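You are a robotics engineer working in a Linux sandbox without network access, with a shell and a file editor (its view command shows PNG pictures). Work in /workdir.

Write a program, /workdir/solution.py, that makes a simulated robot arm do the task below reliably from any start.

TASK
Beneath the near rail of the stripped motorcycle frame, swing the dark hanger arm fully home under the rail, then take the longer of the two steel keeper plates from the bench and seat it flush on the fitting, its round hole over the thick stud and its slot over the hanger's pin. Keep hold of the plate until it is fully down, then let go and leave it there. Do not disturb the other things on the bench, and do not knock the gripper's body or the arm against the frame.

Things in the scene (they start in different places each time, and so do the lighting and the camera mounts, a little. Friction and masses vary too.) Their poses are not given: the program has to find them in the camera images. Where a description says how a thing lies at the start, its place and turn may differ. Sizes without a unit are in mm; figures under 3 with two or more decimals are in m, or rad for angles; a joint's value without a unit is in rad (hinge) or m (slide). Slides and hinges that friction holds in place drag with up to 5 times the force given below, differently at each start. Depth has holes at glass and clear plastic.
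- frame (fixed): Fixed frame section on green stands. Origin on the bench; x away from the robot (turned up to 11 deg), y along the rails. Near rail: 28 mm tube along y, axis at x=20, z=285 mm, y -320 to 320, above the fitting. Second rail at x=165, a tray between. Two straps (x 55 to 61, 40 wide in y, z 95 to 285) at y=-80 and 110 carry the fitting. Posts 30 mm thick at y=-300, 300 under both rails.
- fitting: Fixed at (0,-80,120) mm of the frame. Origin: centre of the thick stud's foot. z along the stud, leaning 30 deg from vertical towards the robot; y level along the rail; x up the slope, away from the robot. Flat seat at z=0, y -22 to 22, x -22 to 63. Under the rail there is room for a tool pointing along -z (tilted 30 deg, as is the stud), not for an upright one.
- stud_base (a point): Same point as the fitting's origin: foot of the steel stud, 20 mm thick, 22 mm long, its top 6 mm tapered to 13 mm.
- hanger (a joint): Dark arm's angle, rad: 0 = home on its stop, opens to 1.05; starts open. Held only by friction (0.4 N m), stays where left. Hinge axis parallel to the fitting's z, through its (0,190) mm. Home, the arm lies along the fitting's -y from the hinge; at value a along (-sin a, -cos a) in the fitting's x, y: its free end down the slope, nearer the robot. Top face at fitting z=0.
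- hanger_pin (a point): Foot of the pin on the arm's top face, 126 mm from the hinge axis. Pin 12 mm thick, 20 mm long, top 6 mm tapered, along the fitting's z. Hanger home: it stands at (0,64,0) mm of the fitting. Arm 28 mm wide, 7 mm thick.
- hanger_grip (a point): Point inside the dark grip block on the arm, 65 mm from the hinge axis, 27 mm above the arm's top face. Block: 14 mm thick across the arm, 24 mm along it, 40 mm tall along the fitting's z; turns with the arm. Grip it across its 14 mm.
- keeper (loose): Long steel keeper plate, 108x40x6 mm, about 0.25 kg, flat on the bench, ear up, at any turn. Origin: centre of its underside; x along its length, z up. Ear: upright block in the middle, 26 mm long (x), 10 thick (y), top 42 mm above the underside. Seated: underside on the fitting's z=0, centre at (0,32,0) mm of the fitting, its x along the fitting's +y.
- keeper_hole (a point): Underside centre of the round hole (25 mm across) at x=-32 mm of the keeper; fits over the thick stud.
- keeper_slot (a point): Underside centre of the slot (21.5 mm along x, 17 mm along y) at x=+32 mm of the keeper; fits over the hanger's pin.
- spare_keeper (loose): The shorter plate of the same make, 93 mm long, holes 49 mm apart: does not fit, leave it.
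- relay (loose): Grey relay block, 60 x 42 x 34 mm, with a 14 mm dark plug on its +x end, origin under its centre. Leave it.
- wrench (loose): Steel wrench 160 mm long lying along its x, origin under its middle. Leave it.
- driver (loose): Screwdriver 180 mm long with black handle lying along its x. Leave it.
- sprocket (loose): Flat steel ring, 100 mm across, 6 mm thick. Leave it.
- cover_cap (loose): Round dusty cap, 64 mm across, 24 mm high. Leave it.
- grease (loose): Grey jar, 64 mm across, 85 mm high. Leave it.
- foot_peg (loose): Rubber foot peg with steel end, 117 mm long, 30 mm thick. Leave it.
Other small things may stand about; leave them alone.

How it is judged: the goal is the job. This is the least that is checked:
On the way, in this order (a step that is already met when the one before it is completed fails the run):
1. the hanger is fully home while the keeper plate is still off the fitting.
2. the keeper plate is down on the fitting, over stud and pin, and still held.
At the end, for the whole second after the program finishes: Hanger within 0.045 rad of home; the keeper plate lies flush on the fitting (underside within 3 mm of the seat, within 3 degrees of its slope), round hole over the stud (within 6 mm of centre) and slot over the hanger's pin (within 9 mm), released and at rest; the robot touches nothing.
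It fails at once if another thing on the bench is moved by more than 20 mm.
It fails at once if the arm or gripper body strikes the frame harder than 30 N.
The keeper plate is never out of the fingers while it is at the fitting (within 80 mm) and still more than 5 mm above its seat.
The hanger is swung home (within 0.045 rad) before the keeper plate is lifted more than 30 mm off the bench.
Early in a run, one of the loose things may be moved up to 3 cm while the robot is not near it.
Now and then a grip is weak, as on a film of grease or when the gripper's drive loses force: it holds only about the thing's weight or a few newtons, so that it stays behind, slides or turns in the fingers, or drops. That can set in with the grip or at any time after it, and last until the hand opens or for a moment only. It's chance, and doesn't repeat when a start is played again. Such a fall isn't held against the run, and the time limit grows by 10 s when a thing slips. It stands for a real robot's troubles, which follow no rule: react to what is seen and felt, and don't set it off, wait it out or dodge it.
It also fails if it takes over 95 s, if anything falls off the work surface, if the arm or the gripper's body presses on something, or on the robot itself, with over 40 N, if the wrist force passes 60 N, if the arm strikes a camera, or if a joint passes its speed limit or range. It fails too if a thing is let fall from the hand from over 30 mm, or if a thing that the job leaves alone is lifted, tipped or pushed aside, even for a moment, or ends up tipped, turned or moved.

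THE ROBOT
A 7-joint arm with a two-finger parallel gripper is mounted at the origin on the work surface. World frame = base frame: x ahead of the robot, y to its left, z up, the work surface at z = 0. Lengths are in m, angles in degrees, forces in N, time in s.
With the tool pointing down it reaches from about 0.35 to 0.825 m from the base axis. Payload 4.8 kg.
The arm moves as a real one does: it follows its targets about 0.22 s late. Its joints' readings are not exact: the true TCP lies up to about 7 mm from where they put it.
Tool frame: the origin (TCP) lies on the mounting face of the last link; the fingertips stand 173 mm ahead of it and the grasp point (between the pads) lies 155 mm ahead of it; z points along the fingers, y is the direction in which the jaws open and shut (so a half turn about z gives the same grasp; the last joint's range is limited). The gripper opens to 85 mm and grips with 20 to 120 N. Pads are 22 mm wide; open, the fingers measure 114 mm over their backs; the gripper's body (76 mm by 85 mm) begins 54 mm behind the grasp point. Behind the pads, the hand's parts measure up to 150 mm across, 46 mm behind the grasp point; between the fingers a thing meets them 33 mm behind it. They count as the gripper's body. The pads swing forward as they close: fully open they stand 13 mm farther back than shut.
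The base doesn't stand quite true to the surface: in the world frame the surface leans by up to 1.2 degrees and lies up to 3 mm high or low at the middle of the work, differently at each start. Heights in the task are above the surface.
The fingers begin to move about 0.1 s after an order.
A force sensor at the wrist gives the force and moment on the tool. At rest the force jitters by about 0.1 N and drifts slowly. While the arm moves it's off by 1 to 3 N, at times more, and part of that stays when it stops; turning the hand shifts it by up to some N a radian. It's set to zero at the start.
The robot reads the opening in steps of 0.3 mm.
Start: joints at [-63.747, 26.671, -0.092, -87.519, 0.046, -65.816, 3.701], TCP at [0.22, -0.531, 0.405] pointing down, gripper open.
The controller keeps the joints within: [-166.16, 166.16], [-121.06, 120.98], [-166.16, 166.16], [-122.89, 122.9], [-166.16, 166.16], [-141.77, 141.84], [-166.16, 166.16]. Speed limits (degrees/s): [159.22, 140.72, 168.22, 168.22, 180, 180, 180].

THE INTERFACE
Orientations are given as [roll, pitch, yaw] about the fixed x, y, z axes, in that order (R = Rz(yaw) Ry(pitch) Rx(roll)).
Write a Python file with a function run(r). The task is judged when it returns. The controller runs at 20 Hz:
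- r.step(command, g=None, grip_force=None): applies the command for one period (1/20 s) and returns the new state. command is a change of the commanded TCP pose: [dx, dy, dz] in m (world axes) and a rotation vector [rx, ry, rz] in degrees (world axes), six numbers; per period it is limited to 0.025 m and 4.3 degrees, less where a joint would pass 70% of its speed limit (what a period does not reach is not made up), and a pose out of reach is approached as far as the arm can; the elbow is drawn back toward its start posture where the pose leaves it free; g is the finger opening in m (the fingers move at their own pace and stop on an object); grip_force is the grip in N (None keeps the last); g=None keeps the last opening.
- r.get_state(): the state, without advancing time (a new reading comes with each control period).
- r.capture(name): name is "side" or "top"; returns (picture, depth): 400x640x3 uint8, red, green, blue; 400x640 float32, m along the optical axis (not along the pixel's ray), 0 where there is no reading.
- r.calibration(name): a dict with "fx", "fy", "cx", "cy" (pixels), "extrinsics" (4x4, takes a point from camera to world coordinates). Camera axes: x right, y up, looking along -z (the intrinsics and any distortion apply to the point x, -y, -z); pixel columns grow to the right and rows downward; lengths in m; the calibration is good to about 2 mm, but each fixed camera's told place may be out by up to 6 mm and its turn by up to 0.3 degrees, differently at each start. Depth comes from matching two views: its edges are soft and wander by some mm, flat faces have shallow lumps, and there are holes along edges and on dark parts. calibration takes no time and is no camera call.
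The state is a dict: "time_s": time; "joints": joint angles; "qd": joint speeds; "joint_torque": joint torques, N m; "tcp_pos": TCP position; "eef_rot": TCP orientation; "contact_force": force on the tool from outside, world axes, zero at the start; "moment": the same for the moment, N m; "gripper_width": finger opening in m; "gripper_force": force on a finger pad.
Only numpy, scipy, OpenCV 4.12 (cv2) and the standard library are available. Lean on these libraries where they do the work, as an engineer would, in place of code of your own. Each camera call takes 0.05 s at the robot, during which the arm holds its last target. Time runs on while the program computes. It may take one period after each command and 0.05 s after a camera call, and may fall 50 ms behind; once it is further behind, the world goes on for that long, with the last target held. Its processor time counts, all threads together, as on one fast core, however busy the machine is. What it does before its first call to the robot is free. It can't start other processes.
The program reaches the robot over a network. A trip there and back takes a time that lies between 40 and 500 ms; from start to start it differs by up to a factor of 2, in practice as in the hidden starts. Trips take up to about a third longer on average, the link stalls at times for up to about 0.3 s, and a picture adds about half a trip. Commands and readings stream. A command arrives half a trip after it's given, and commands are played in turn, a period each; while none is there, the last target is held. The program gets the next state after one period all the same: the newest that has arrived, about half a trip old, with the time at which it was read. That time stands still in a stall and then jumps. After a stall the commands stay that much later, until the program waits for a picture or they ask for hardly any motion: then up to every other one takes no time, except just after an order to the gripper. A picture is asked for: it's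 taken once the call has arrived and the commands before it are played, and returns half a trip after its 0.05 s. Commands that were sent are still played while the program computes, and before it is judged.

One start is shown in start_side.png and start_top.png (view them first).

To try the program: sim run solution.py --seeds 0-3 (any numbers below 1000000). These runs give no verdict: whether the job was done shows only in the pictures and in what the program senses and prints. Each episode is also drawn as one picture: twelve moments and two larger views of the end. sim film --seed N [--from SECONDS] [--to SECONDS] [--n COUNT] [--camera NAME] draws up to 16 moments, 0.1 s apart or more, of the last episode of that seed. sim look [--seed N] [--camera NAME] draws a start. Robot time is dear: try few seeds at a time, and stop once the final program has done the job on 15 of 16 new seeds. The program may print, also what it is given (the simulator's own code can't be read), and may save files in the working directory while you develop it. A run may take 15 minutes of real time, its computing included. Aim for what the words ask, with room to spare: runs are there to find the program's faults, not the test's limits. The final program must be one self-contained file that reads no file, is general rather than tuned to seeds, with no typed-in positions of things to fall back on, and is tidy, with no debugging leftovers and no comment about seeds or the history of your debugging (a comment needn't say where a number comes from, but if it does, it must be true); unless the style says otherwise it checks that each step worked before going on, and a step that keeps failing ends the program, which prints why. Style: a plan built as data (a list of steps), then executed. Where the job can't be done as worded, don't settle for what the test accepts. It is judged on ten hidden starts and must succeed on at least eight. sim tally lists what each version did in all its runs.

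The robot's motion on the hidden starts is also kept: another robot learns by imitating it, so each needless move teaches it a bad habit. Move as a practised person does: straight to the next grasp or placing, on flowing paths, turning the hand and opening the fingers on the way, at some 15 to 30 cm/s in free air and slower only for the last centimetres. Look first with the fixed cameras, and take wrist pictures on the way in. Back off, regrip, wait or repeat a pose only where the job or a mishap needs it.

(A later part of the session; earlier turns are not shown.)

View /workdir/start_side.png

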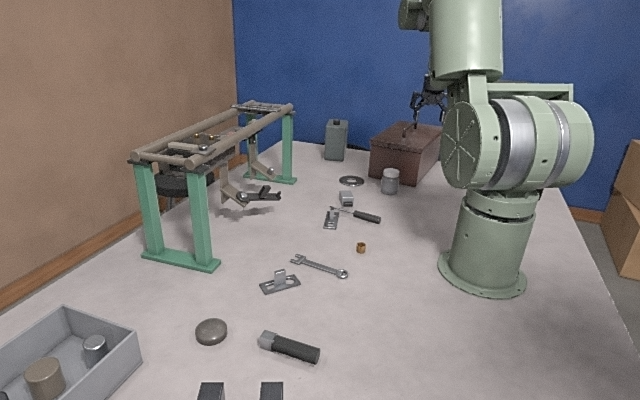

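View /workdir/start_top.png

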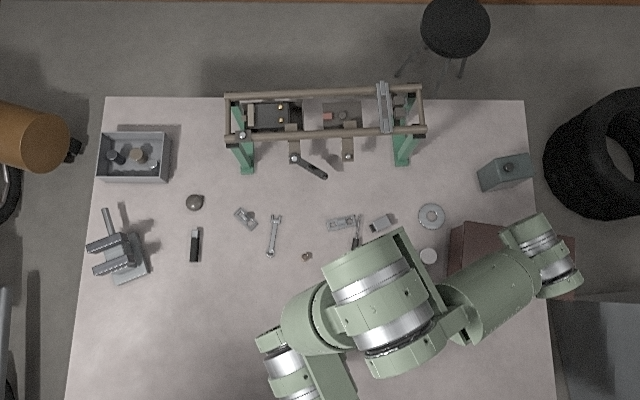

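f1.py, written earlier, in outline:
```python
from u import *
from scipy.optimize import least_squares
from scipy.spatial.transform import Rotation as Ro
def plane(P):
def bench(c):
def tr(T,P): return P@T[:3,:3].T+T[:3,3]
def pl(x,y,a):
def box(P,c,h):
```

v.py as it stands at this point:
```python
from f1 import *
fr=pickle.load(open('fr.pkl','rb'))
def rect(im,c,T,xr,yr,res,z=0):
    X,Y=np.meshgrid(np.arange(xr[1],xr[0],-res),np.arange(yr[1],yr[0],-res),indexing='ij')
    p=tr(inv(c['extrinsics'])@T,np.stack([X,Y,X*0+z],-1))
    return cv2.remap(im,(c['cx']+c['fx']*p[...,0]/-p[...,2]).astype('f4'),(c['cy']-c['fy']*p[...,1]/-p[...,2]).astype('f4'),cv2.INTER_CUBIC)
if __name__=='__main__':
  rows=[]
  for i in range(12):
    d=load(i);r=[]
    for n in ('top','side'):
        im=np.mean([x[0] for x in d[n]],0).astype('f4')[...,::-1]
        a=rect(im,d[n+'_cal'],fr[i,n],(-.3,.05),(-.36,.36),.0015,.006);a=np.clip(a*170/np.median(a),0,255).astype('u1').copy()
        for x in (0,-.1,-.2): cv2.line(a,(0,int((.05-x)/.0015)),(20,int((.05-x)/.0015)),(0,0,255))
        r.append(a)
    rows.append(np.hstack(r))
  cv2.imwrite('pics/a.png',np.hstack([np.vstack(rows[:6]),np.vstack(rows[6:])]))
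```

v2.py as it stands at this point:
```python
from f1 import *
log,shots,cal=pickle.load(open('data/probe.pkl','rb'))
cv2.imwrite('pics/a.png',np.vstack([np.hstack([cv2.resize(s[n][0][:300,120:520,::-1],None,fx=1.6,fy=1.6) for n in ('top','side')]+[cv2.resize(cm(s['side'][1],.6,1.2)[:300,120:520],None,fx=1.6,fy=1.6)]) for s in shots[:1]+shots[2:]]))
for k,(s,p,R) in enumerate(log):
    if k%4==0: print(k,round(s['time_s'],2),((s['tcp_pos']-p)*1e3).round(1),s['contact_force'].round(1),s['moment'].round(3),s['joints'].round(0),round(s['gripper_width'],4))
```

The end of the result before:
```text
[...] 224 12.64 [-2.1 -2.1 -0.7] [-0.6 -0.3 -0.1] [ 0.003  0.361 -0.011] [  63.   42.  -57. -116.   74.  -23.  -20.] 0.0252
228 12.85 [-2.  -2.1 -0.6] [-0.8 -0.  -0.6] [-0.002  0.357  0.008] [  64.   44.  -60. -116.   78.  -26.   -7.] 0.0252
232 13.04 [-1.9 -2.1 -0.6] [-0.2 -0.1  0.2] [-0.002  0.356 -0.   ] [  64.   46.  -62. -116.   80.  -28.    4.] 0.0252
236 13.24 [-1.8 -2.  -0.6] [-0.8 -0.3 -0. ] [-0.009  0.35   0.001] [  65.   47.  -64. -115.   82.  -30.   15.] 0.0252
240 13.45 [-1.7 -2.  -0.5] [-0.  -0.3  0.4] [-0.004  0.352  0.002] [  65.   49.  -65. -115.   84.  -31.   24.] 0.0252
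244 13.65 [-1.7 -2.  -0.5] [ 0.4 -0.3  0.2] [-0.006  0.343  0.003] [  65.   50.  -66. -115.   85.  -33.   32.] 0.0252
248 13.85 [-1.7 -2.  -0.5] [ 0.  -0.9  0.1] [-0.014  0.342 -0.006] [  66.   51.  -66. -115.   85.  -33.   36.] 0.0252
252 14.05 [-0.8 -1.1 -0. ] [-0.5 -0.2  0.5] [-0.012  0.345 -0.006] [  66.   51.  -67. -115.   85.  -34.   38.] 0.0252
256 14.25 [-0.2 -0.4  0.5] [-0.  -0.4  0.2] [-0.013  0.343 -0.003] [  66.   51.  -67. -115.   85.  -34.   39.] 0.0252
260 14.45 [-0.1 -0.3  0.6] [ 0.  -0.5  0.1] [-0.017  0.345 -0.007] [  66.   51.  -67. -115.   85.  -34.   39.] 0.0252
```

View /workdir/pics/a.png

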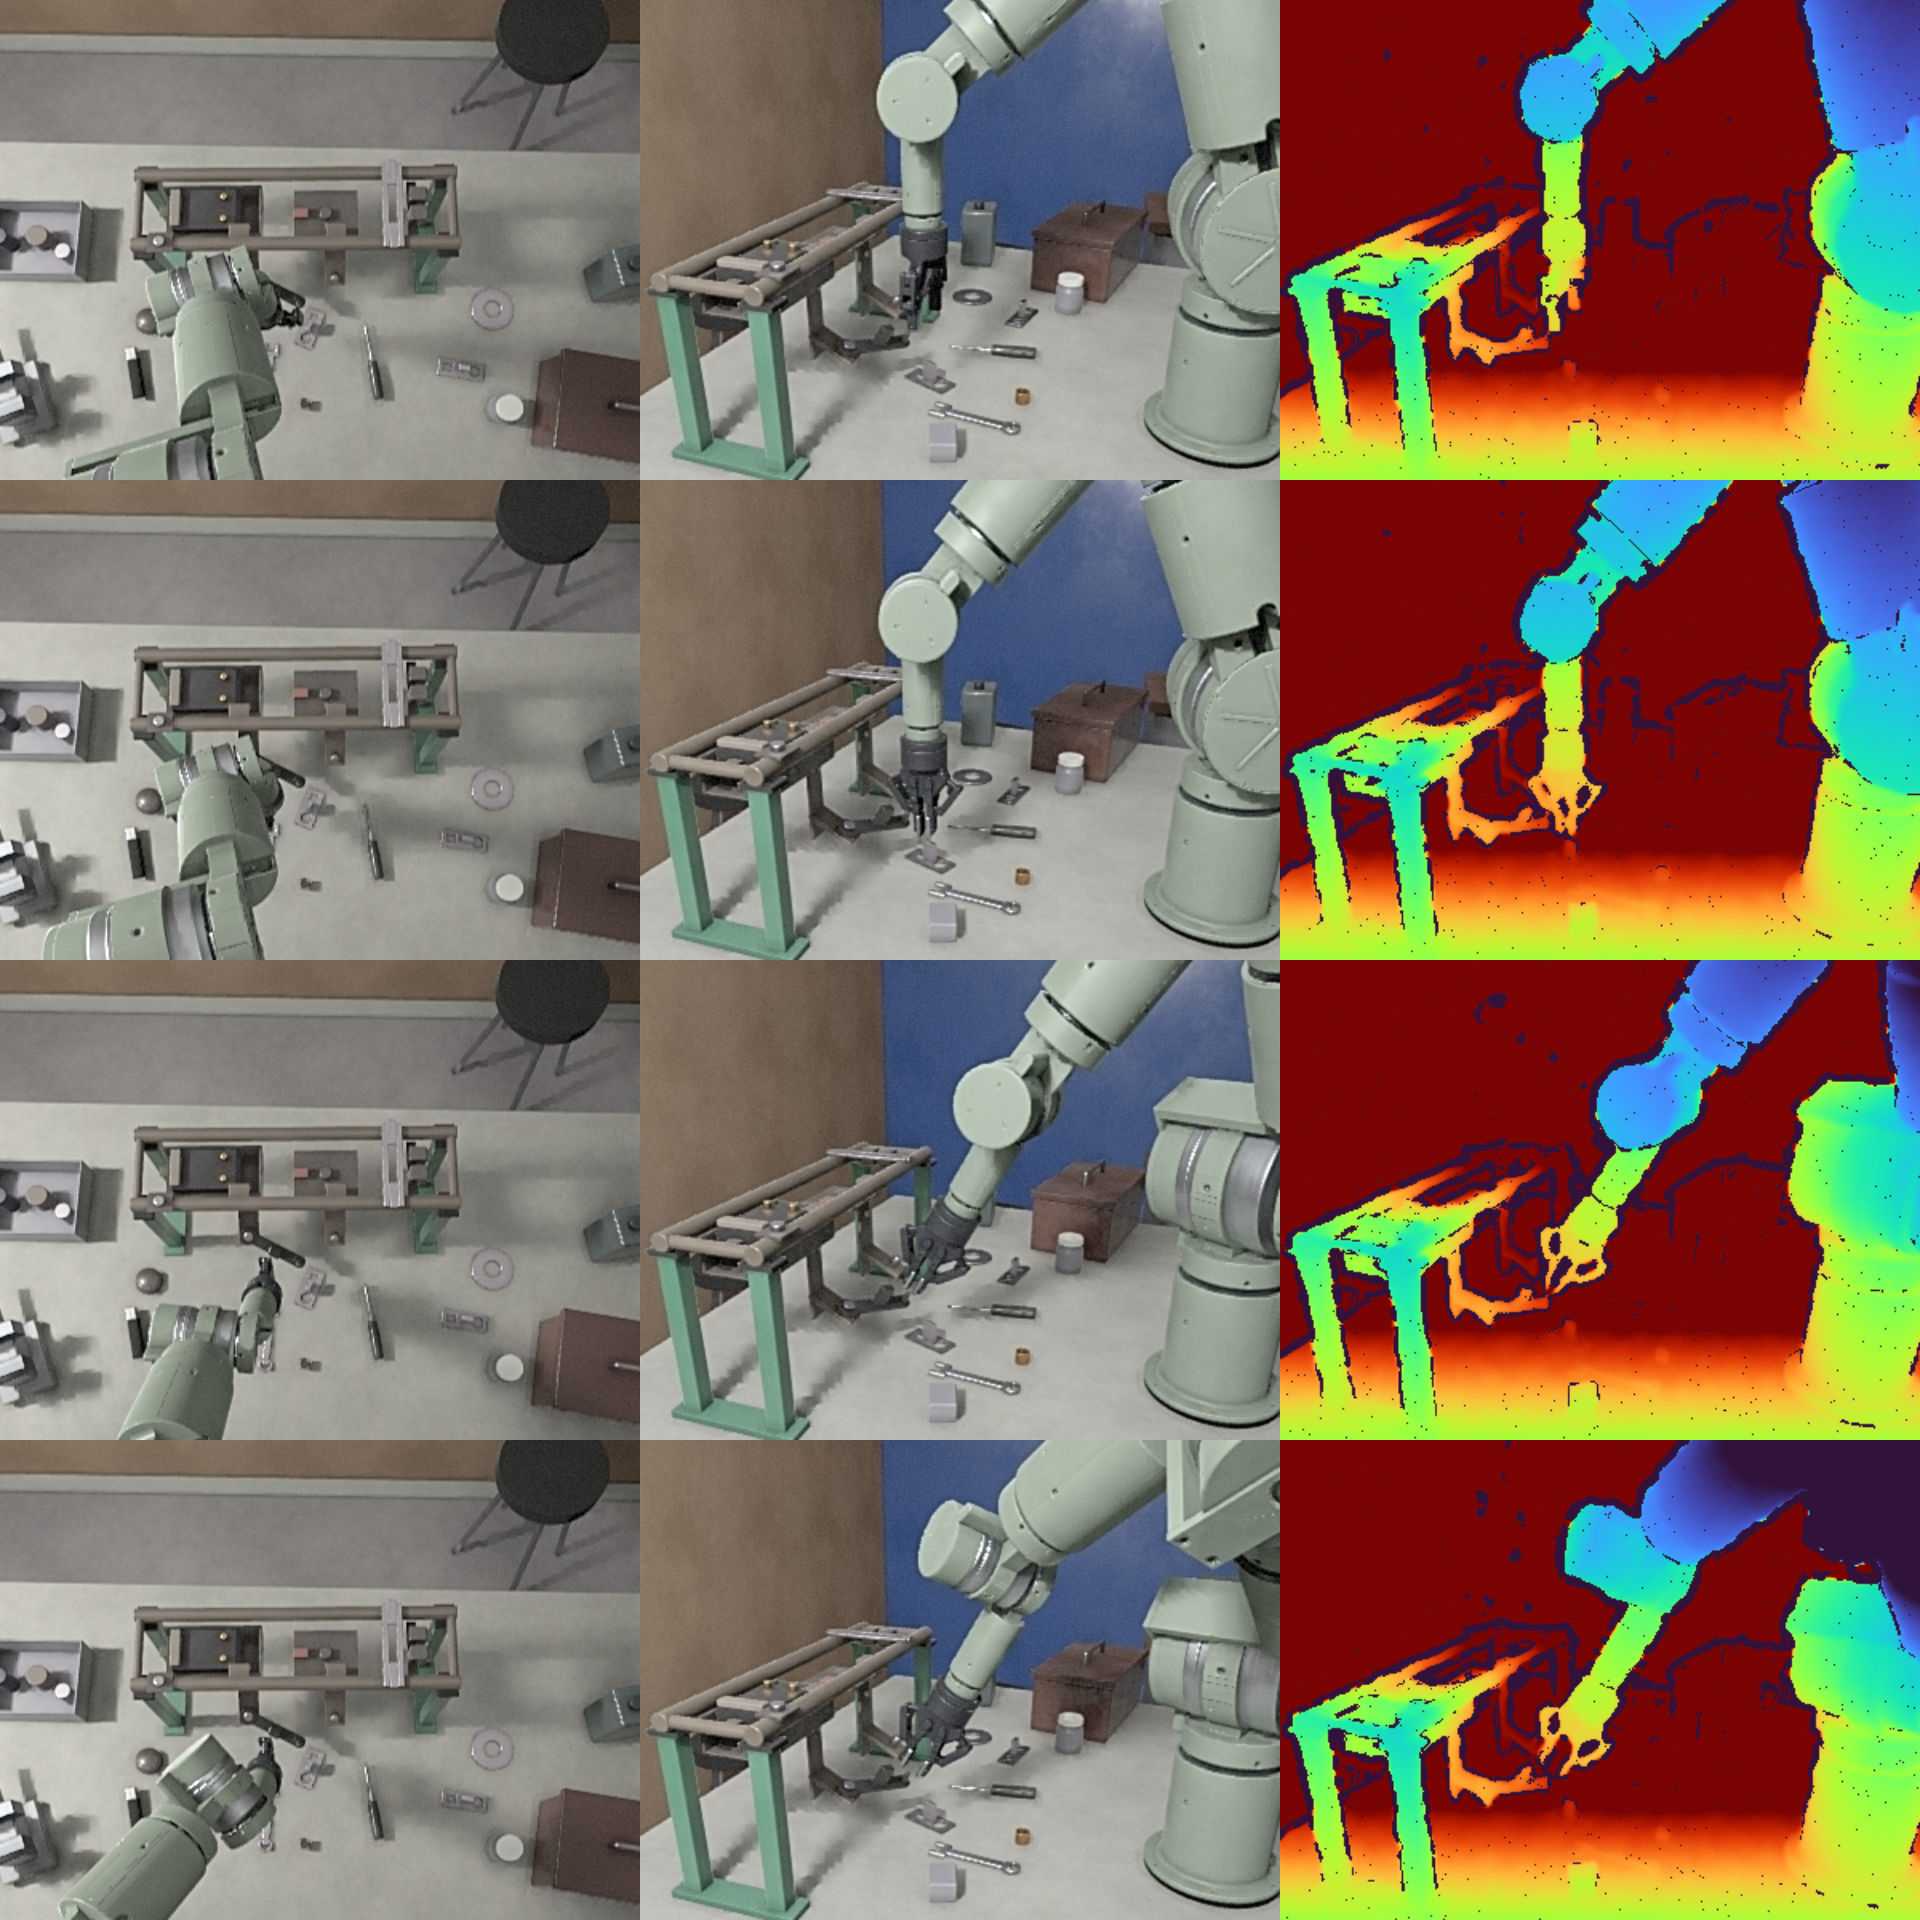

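```bash
cd /workdir; cat > k.py <<'E'
from f1 import *
log,shots,cal=pickle.load(open('data/probe.pkl','rb'))
Q=np.radians([s['joints'] for s,_,_ in log]);P=np.array([s['tcp_pos'] for s,_,_ in log]);RR=Ro.from_euler('xyz',[s['eef_rot'] for s,_,_ in log],degrees=True)
ax=np.array([[0,0,1],[0,1,0],[0,0,1],[0,-1,0],[0,0,1],[0,-1,0],[0,0,1.]])
R=Ro.identity(len(Q));Rs=[np.tile(np.eye(3),(len(Q),1,1))]
for j in range(7): R=R*Ro.from_rotvec(Q[:,j:j+1]*ax[j]);Rs.append(R.as_matrix())
e=(R.inv()*RR).as_rotvec(degrees=True);print(e[::40])
cols=[(0,0),(0,1),(0,2),(1,0),(1,1),(2,0),(2,2),(3,0),(3,1),(4,0),(4,2),(5,0),(5,1),(6,0),(6,2)]
A=np.stack([Rs[i][:,:,k].ravel() for i,k in cols],1);x=np.linalg.lstsq(A,P.ravel(),rcond=None)[0];print(list(zip(cols,x.round(4))),np.std(A@x-P.ravel()))
for s in shots:
  for n in ('top','side'):
    Pc=cloud(s[n][1],cal[n]).reshape(-1,3);T=np.eye(4);T[:3,:3]=Ro.from_euler('xyz',s['s']['eef_rot'],degrees=True).as_matrix();T[:3,3]=s['s']['tcp_pos']
    L=tr(inv(T),Pc);rr=np.hypot(L[:,0],L[:,1])
    print(n,[(z,int(1e3*np.median(rr[m])),m.sum()) for z in range(-160,80,15) if (m:=(abs(L[:,2]*1e3-z)<7)&(rr<.06)).sum()>5].__repr__().replace('np.int64',''))
E
python3 k.py
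```

```text
[[  0.      -0.     179.9978]
 [ -0.       0.     179.9978]
 [  0.       0.     179.9978]
 [  0.       0.     179.9978]
 [  0.       0.     179.9978]
 [  0.       0.     179.9978]
 [ -0.       0.     179.9978]]
[((0, 0), np.float64(0.0)), ((0, 1), np.float64(-0.0)), ((0, 2), np.float64(0.3471)), ((1, 0), np.float64(0.0)), ((1, 1), np.float64(0.1096)), ((2, 0), np.float64(-0.0)), ((2, 2), np.float64(0.4634)), ((3, 0), np.float64(-0.0)), ((3, 1), np.float64(-0.0833)), ((4, 0), np.float64(-0.0)), ((4, 2), np.float64(0.4012)), ((5, 0), np.float64(0.0)), ((5, 1), np.float64(-0.0638)), ((6, 0), np.float64(-0.0)), ((6, 2), np.float64(0.1922))] 2.0511161699587533e-16
top [(-160, 28, (16)), (-145, 25, (31)), (-130, 26, (38)), (-115, 32, (15)), (-100, 33, (25)), (-85, 32, (18)), (-70, 32, (16)), (-55, 32, (17)), (-40, 32, (13)), (-25, 30, (16)), (-10, 31, (16)), (5, 34, (28)), (20, 35, (9)), (35, 34, (6)), (50, 37, (13)), (65, 44, (19))]
side [(-130, 42, (113)), (-115, 42, (154)), (-100, 40, (142)), (-85, 40, (131)), (-70, 40, (121)), (-55, 40, (136)), (-40, 42, (126)), (-25, 32, (90)), (-10, 40, (170)), (5, 47, (154)), (20, 47, (147)), (35, 45, (91)), (50, 39, (86)), (65, 37, (91))]
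top [(-160, 32, (13)), (-145, 27, (28)), (-130, 25, (29)), (-115, 29, (17)), (-100, 34, (14)), (-85, 34, (13)), (-70, 34, (10)), (-55, 33, (9)), (-40, 33, (8)), (-25, 32, (11)), (-10, 33, (16)), (5, 36, (19)), (20, 36, (11))]
side [(-130, 47, (25)), (-115, 43, (121)), (-100, 42, (136)), (-85, 42, (134)), (-70, 41, (128)), (-55, 40, (128)), (-40, 41, (126)), (-25, 31, (86)), (-10, 39, (166)), (5, 48, (152)), (20, 48, (155)), (35, 44, (93)), (50, 32, (127)), (65, 34, (172))]
top [(-160, 27, (14)), (-145, 22, (23)), (-130, 24, (29)), (-115, 30, (22)), (-100, 33, (14)), (-85, 32, (17)), (-70, 33, (13)), (-55, 32, (9)), (-40, 32, (10)), (-25, 31, (9)), (-10, 33, (14)), (5, 35, (23)), (20, 36, (10)), (35, 34, (9)), (50, 37, (6))]
side [(-130, 43, (43)), (-115, 41, (130)), (-100, 42, (139)), (-85, 41, (134)), (-70, 41, (130)), (-55, 41, (130)), (-40, 41, (117)), (-25, 31, (92)), (-10, 39, (168)), (5, 47, (143)), (20, 48, (140)), (35, 44, (88)), (50, 32, (125)), (65, 34, (162))]
top [(-160, 36, (20)), (-145, 26, (40)), (-130, 25, (53)), (-115, 32, (34)), (-100, 32, (36)), (-85, 32, (33)), (-70, 31, (27)), (-55, 31, (32)), (-40, 30, (28)), (-25, 29, (20)), (-10, 29, (40)), (5, 34, (70)), (20, 37, (26)), (35, 38, (17)), (50, 38, (15)), (65, 37, (13))]
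side [(-145, 48, (6)), (-130, 41, (37)), (-115, 41, (89)), (-100, 42, (122)), (-85, 41, (146)), (-70, 42, (132)), (-55, 43, (114)), (-40, 43, (115)), (-25, 33, (62)), (-10, 40, (180)), (5, 47, (155)), (20, 48, (140)), (35, 47, (104)), (50, 35, (102)), (65, 34, (164))]
top [(-160, 42, (9)), (-145, 39, (6)), (-130, 34, (7)), (-115, 32, (10)), (-100, 32, (14)), (-85, 31, (23)), (-70, 31, (19)), (-55, 30, (24)), (-40, 30, (21)), (-25, 29, (26)), (-10, 29, (41)), (5, 34, (55)), (20, 35, (21)), (35, 34, (18)), (50, 34, (13)), (65, 35, (10))]
side [(-160, 43, (70)), (-145, 34, (145)), (-130, 41, (145)), (-115, 41, (131)), (-100, 41, (133)), (-85, 41, (133)), (-70, 42, (132)), (-55, 42, (115)), (-40, 41, (113)), (-25, 34, (75)), (-10, 39, (182)), (5, 47, (160)), (20, 48, (145)), (35, 44, (99)), (50, 35, (108)), (65, 34, (170))]
```

```bash
cd /workdir; cat > v2.py <<'E'
from v import *
from scipy import ndimage as nd
tiles=[]
for i in range(12):
    d=load(i);n='side'
    dep=np.array([x[1] for x in d[n]]);dep=np.where((dep>0).all(0),dep.mean(0),0)
    Q=tr(inv(fr[i,n]),cloud(dep,d[n+'_cal']))
    W=cloud(dep,d[n+'_cal'])
    m=(Q[...,2]>.018)&(Q[...,2]<.06)&(W[...,0]>.3)&(Q[...,0]<.05)&(abs(W[...,1])<.4)
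    L,k=nd.label(m)
    for j in range(1,k+1):
        q=Q[L==j]
        if len(q)<8: continue
        e=np.sqrt(np.linalg.eigvalsh(np.cov(q[:,:2].T)))*1e3;c=q.mean(0);h=np.percentile(q[:,2],95)
        print(i,len(q),(c*1e3).round(),(W[L==j].mean(0)*1e3).round(),e.round(1),round(h*1e3))
        if e[1]<13 and .028<h<.05:
            t=[]
            for n2 in ('top','side'):
                im=np.mean([x[0] for x in d[n2]],0).astype('f4')[...,::-1];cal=d[n2+'_cal']
                p=tr(inv(cal['extrinsics'])@fr[i,n2],np.r_[c[:2],.01]);u=cal['cx']+cal['fx']*p[0]/-p[2];v=cal['cy']-cal['fy']*p[1]/-p[2]
                w=40 if n2=='top' else 60
                a=cv2.getRectSubPix(im.copy(),(w,w),(round(u)+.5,round(v)+.5));a=cv2.resize(a*160/np.median(a),(240,240),interpolation=cv2.INTER_CUBIC)
                t.append(cv2.putText(np.clip(a,0,255).astype('u1'),str(i),(3,15),0,.5,(0,0,255)))
            tiles.append(np.hstack(t))
while len(tiles)%4: tiles.append(tiles[0]*0)
cv2.imwrite('pics/a.png',np.vstack([np.hstack(tiles[k:k+4]) for k in range(0,len(tiles),4)]))
E
python3 v2.py
```

View /workdir/pics/a.png

```text
0 82 [  14. -292.   38.] [ 541. -338.   31.] [ 8.8 11. ] 57
0 20 [-126. -237.   27.] [ 413. -260.   22.] [ 2.6 10.8] 35
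0 76 [-204.  -70.   21.] [364. -82.  18.] [ 5.1 24.4] 23
0 251 [-125.   86.   28.] [469.  58.  27.] [12.3 22.4] 33
0 71 [-83. 180.  29.] [526. 143.  29.] [6.1 8.7] 38
0 32 [-274.   30.   20.] [312.  28.  19.] [5.2 8.4] 21
0 213 [ 15. 308.  39.] [645. 252.  39.] [ 8.7 11. ] 57
0 299 [-226.  407.   27.] [424. 392.  30.] [ 6.7 34.3] 30
1 91 [  16. -292.   38.] [ 716. -272.   30.] [ 6.5 10.9] 56
1 141 [-360. -339.   40.] [ 352. -380.   39.] [ 6.6 14.8] 57
1 122 [-275. -179.   26.] [ 410. -208.   24.] [12.8 19.6] 31
1 40 [-300.  -78.   21.] [ 368. -113.   19.] [ 6.4 10.5] 23
1 14 [-242.  -71.   19.] [425. -96.  17.] [4.7 5.4] 21
1 20 [-211.   38.   28.] [437.  16.  24.] [2.2 6.3] 36
1 213 [ 17. 311.  39.] [618. 323.  31.] [ 8.4 11.8] 58
1 106 [-135.  338.   28.] [463. 325.  24.] [6.8 9.4] 37
1 89 [-267.  427.   26.] [318. 391.  24.] [ 6.1 14. ] 29
2 106 [-277. -567.   37.] [ 331. -394.   28.] [ 2.8 10.6] 57
2 113 [  16. -291.   37.] [ 643. -139.   33.] [ 7.2 11. ] 58
2 158 [-184. -355.   30.] [ 439. -188.   24.] [14.2 20.2] 36
2 50 [ -86. -172.   29.] [550. -13.  27.] [4.9 6.4] 37
2 94 [-255. -260.   22.] [375. -88.  18.] [ 5.8 21.9] 25
2 93 [-261.   85.   30.] [394. 256.  33.] [5.4 8.5] 39
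2 18 [-236.  226.   24.] [429. 395.  29.] [4.3 5.5] 27
3 114 [  13. -291.   39.] [ 644. -252.   36.] [ 7.8 12. ] 58
3 13 [-144. -313.   24.] [ 486. -251.   20.] [ 2.3 16. ] 28
3 85 [-266. -181.   21.] [ 384. -104.   18.] [ 6.5 23.5] 24
3 238 [-177.  -34.   28.] [493.  29.  28.] [15.  19.7] 34
3 236 [ 12. 306.  38.] [728. 339.  45.] [ 7.5 12.1] 58
3 59 [-250.  129.   29.] [444. 201.  31.] [ 3.7 10.8] 39
4 97 [  19. -292.   37.] [ 604. -322.   32.] [ 8.  11.5] 57
4 143 [-197. -249.   28.] [ 397. -248.   25.] [13.1 17.1] 34
4 84 [-215. -100.   20.] [401. -98.  18.] [ 6.2 22.9] 22
4 35 [-210.   79.   30.] [432.  79.  26.] [3.4 7.8] 40
4 233 [ 12. 308.  38.] [685. 272.  31.] [ 7.9 11.7] 57
4 116 [-288.  265.   30.] [382. 274.  27.] [5.3 8.9] 41
4 276 [-341.  375.   27.] [345. 391.  24.] [ 6.8 18.7] 31
5 88 [-282. -426.   39.] [ 314. -384.   41.] [3.4 9.7] 57
5 89 [  17. -286.   37.] [ 608. -234.   45.] [7.  9.5] 57
5 24 [-195. -376.   28.] [ 399. -331.   32.] [ 3.1 10.6] 36
5 68 [-224. -165.   20.] [ 364. -121.   24.] [ 6.  22.2] 22
5 56 [-94. -21.  29.] [489.  27.  35.] [ 4.7 11.3] 38
5 310 [-188.  182.   30.] [388. 227.  34.] [11.7 21.5] 35
5 298 [ 15. 309.  39.] [587. 361.  47.] [ 9.2 12.7] 58
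5 49 [-80. 346.  21.] [492. 394.  27.] [ 3.9 11.2] 24
6 32 [  10. -284.   41.] [ 576. -361.   40.] [ 1.9 10.2] 58
6 112 [-158. -291.   39.] [ 410. -392.   36.] [ 3.5 12.1] 57
6 34 [-107. -143.   27.] [ 440. -238.   26.] [ 4.7 12.7] 34
6 166 [-164.  -13.   27.] [ 366. -117.   27.] [13.  17.7] 33
6 40 [-205.   49.   20.] [316. -62.  21.] [ 5.6 10.9] 22
6 42 [ -8. 181.  30.] [494.  96.  35.] [3.6 7. ] 39
6 214 [ 16. 311.  38.] [499. 228.  44.] [ 8.8 11. ] 57
6 59 [-22. 482.  26.] [438. 393.  34.] [ 5.6 10.4] 30
7 104 [  14. -295.   36.] [ 595. -197.   35.] [ 8.8 13.9] 57
7 23 [-179. -313.   28.] [ 405. -235.   29.] [3.4 4.6] 37
7 63 [-241. -220.   20.] [ 333. -149.   21.] [ 6.  18.3] 22
7 51 [ -76. -145.   27.] [489. -57.  27.] [5.6 8.6] 36
7 299 [-103.  147.   30.] [432. 231.  29.] [10.9 19.9] 35
7 62 [  5. 294.  36.] [524. 389.  33.] [ 1.5 10.5] 57
8 119 [-228. -461.   39.] [ 350. -392.   46.] [ 3.3 12.2] 58
8 97 [  17. -294.   37.] [ 602. -235.   41.] [ 9.  10.1] 56
8 160 [-180. -296.   28.] [ 405. -228.   34.] [15.  18.5] 35
8 45 [-145. -168.   29.] [ 446. -102.   35.] [5.2 9.9] 37
8 46 [-278.  -75.   20.] [318.  -3.  28.] [ 5.2 12.4] 23
8 299 [ 14. 308.  38.] [626. 366.  43.] [ 8.6 12.3] 57
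8 119 [-189.  228.   32.] [420. 295.  39.] [4.4 7.3] 43
9 108 [-195. -527.   40.] [ 364. -393.   32.] [ 3.5 11.3] 57
9 126 [  15. -294.   38.] [ 598. -184.   25.] [11.6 12.4] 57
9 25 [ -64. -344.   27.] [ 514. -225.   16.] [3.8 9.8] 35
9 70 [-216. -233.   20.] [375. -98.  11.] [ 5.2 23.3] 23
9 54 [-176. -126.   29.] [426.   4.  19.] [ 4.7 11.9] 41
9 340 [-239.   84.   30.] [385. 219.  20.] [11.8 18.4] 37
9 26 [  9. 286.  38.] [653. 394.  23.] [0.6 5.5] 58
9 51 [-210.  262.   27.] [433. 393.  16.] [4.9 8.6] 30
10 96 [  16. -293.   37.] [ 633. -339.   40.] [ 9.7 10.8] 58
10 38 [-194. -208.   29.] [ 440. -221.   29.] [5.1 9.7] 37
10 79 [-314. -146.   22.] [ 332. -140.   21.] [ 6.9 19.4] 26
10 193 [-232.  -20.   28.] [434. -29.  27.] [12.4 19.3] 34
10 212 [ 12. 306.  39.] [727. 253.  38.] [ 8.5 11.4] 58
10 55 [-144.  237.   29.] [562. 210.  27.] [4.7 8.2] 37
10 266 [-358.  376.   27.] [373. 382.  23.] [ 8.  19.2] 31
11 49 [-138.  -79.   27.] [ 397. -192.   26.] [ 5.7 16.2] 36
11 195 [-52. 149.  29.] [493.  32.  28.] [11.9 21. ] 35
11 35 [-224.   42.   20.] [317. -67.  21.] [ 5.3 11.5] 22
11 191 [ 13. 308.  38.] [565. 188.  38.] [ 8.7 10.9] 58
11 33 [-233.  143.   20.] [311.  34.  22.] [5.  8.4] 21
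11 114 [-168.  416.   30.] [388. 303.  34.] [6.3 8.4] 40
```

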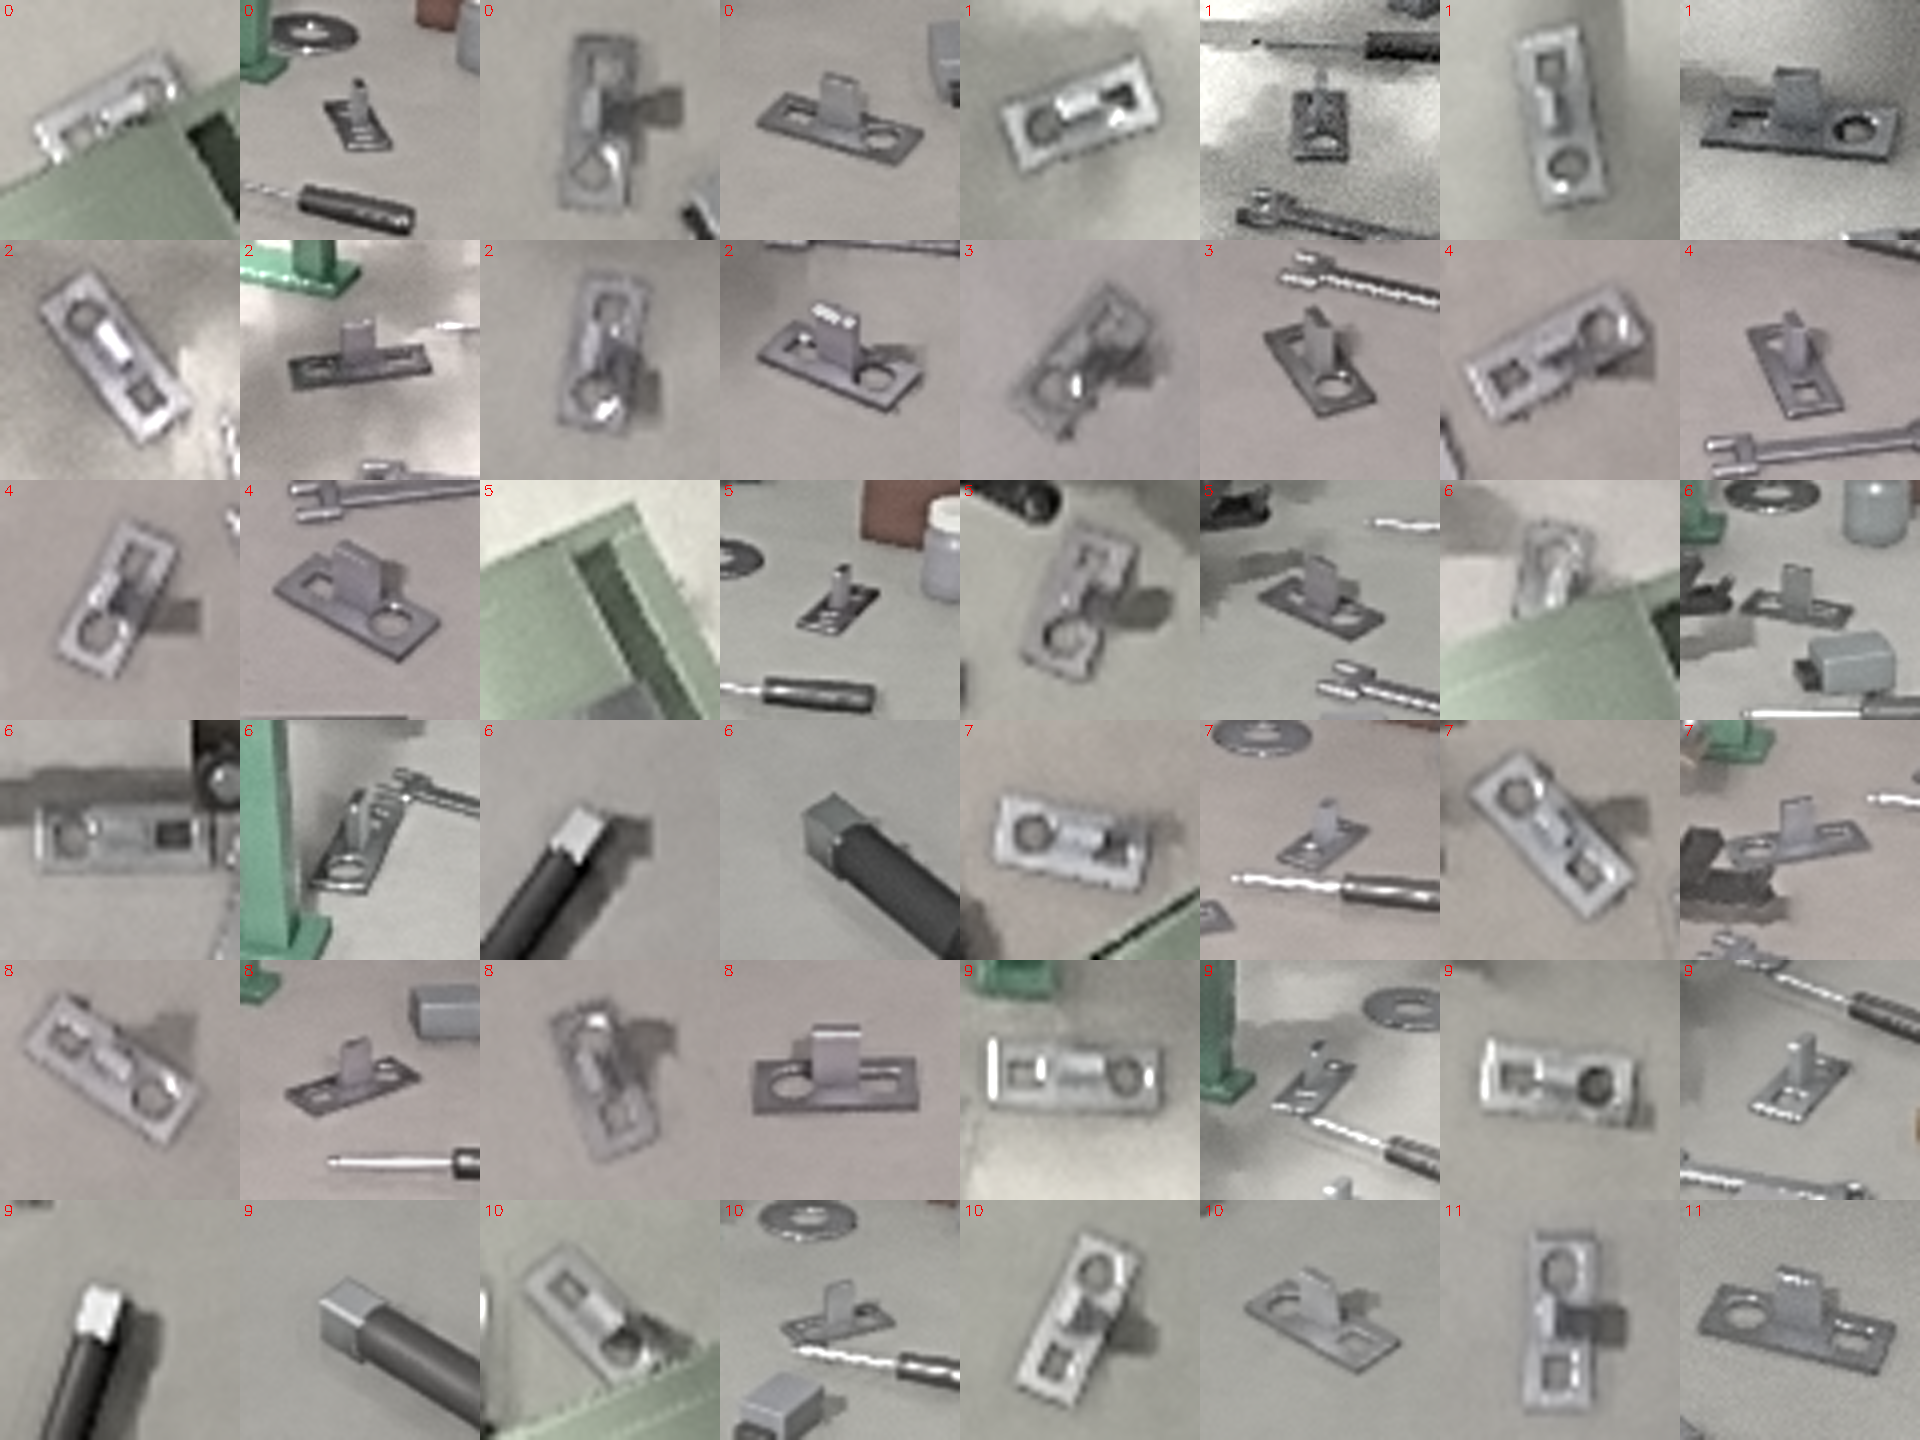

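```bash
cd /workdir; cat > ov.py <<'E'
from f1 import *
import itertools
FIT=np.eye(4);FIT[:3,:3]=Ro.from_euler('y',-30,degrees=True).as_matrix();FIT[:3,3]=0,-.08,.12
def proj(c,T,P):
    p=tr(inv(c['extrinsics'])@T,np.array(P,float));return np.c_[c['cx']+c['fx']*p[:,0]/-p[:,2],c['cy']-c['fy']*p[:,1]/-p[:,2]]
def bx(lo,hi):
    C=np.array(list(itertools.product(*zip(lo,hi))))*1e-3
    return [C[[a,b]] for a in range(8) for b in range(a) if bin(a^b).count('1')==1]
def circ(x,y,z,r):
    t=np.linspace(0,6.283,20);return np.c_[x+r*np.cos(t),y+r*np.sin(t),z+0*t]*1e-3
def draw(im,c,T,Ls,S,col=(0,0,255)):
    for L in Ls: cv2.polylines(im,[np.round(((proj(c,T,L)+.5)*S-.5)*16).astype('i4')],False,col,1,cv2.LINE_AA,4)
if __name__=='__main__':
  fr=pickle.load(open('fr.pkl','rb'));rows=[]
  for i in (2,8):
    d=load(i);r=[]
    for n in ('top','side'):
        im=np.mean([x[0] for x in d[n]],0)[...,::-1];S=5;im=cv2.resize(np.clip(im*1.3,0,255).astype('u1'),None,fx=S,fy=S,interpolation=cv2.INTER_CUBIC);c=d[n+'_cal'];T=fr[i,n]
        for x in (20,165):
            for y in (-300,300): draw(im,c,T,bx((x-15,y-15,10),(x+15,y+15,265)),S)
        for y in (-80,110): draw(im,c,T,bx((55,y-20,95),(61,y+20,285)),S)
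        draw(im,c,T@FIT,bx((-22,-22,-8),(63,22,0))+[circ(0,0,0,10),circ(0,0,22,6.5),circ(0,190,0,14)],S)
        u,v=(proj(c,T,[[.02,.06,.12]])[0]*S).astype(int);r.append(im[v-500:v+400,u-480:u+480])
    rows.append(np.hstack(r))
  cv2.imwrite('pics/a.png',np.vstack(rows))
E
python3 ov.py
```

View /workdir/pics/a.png

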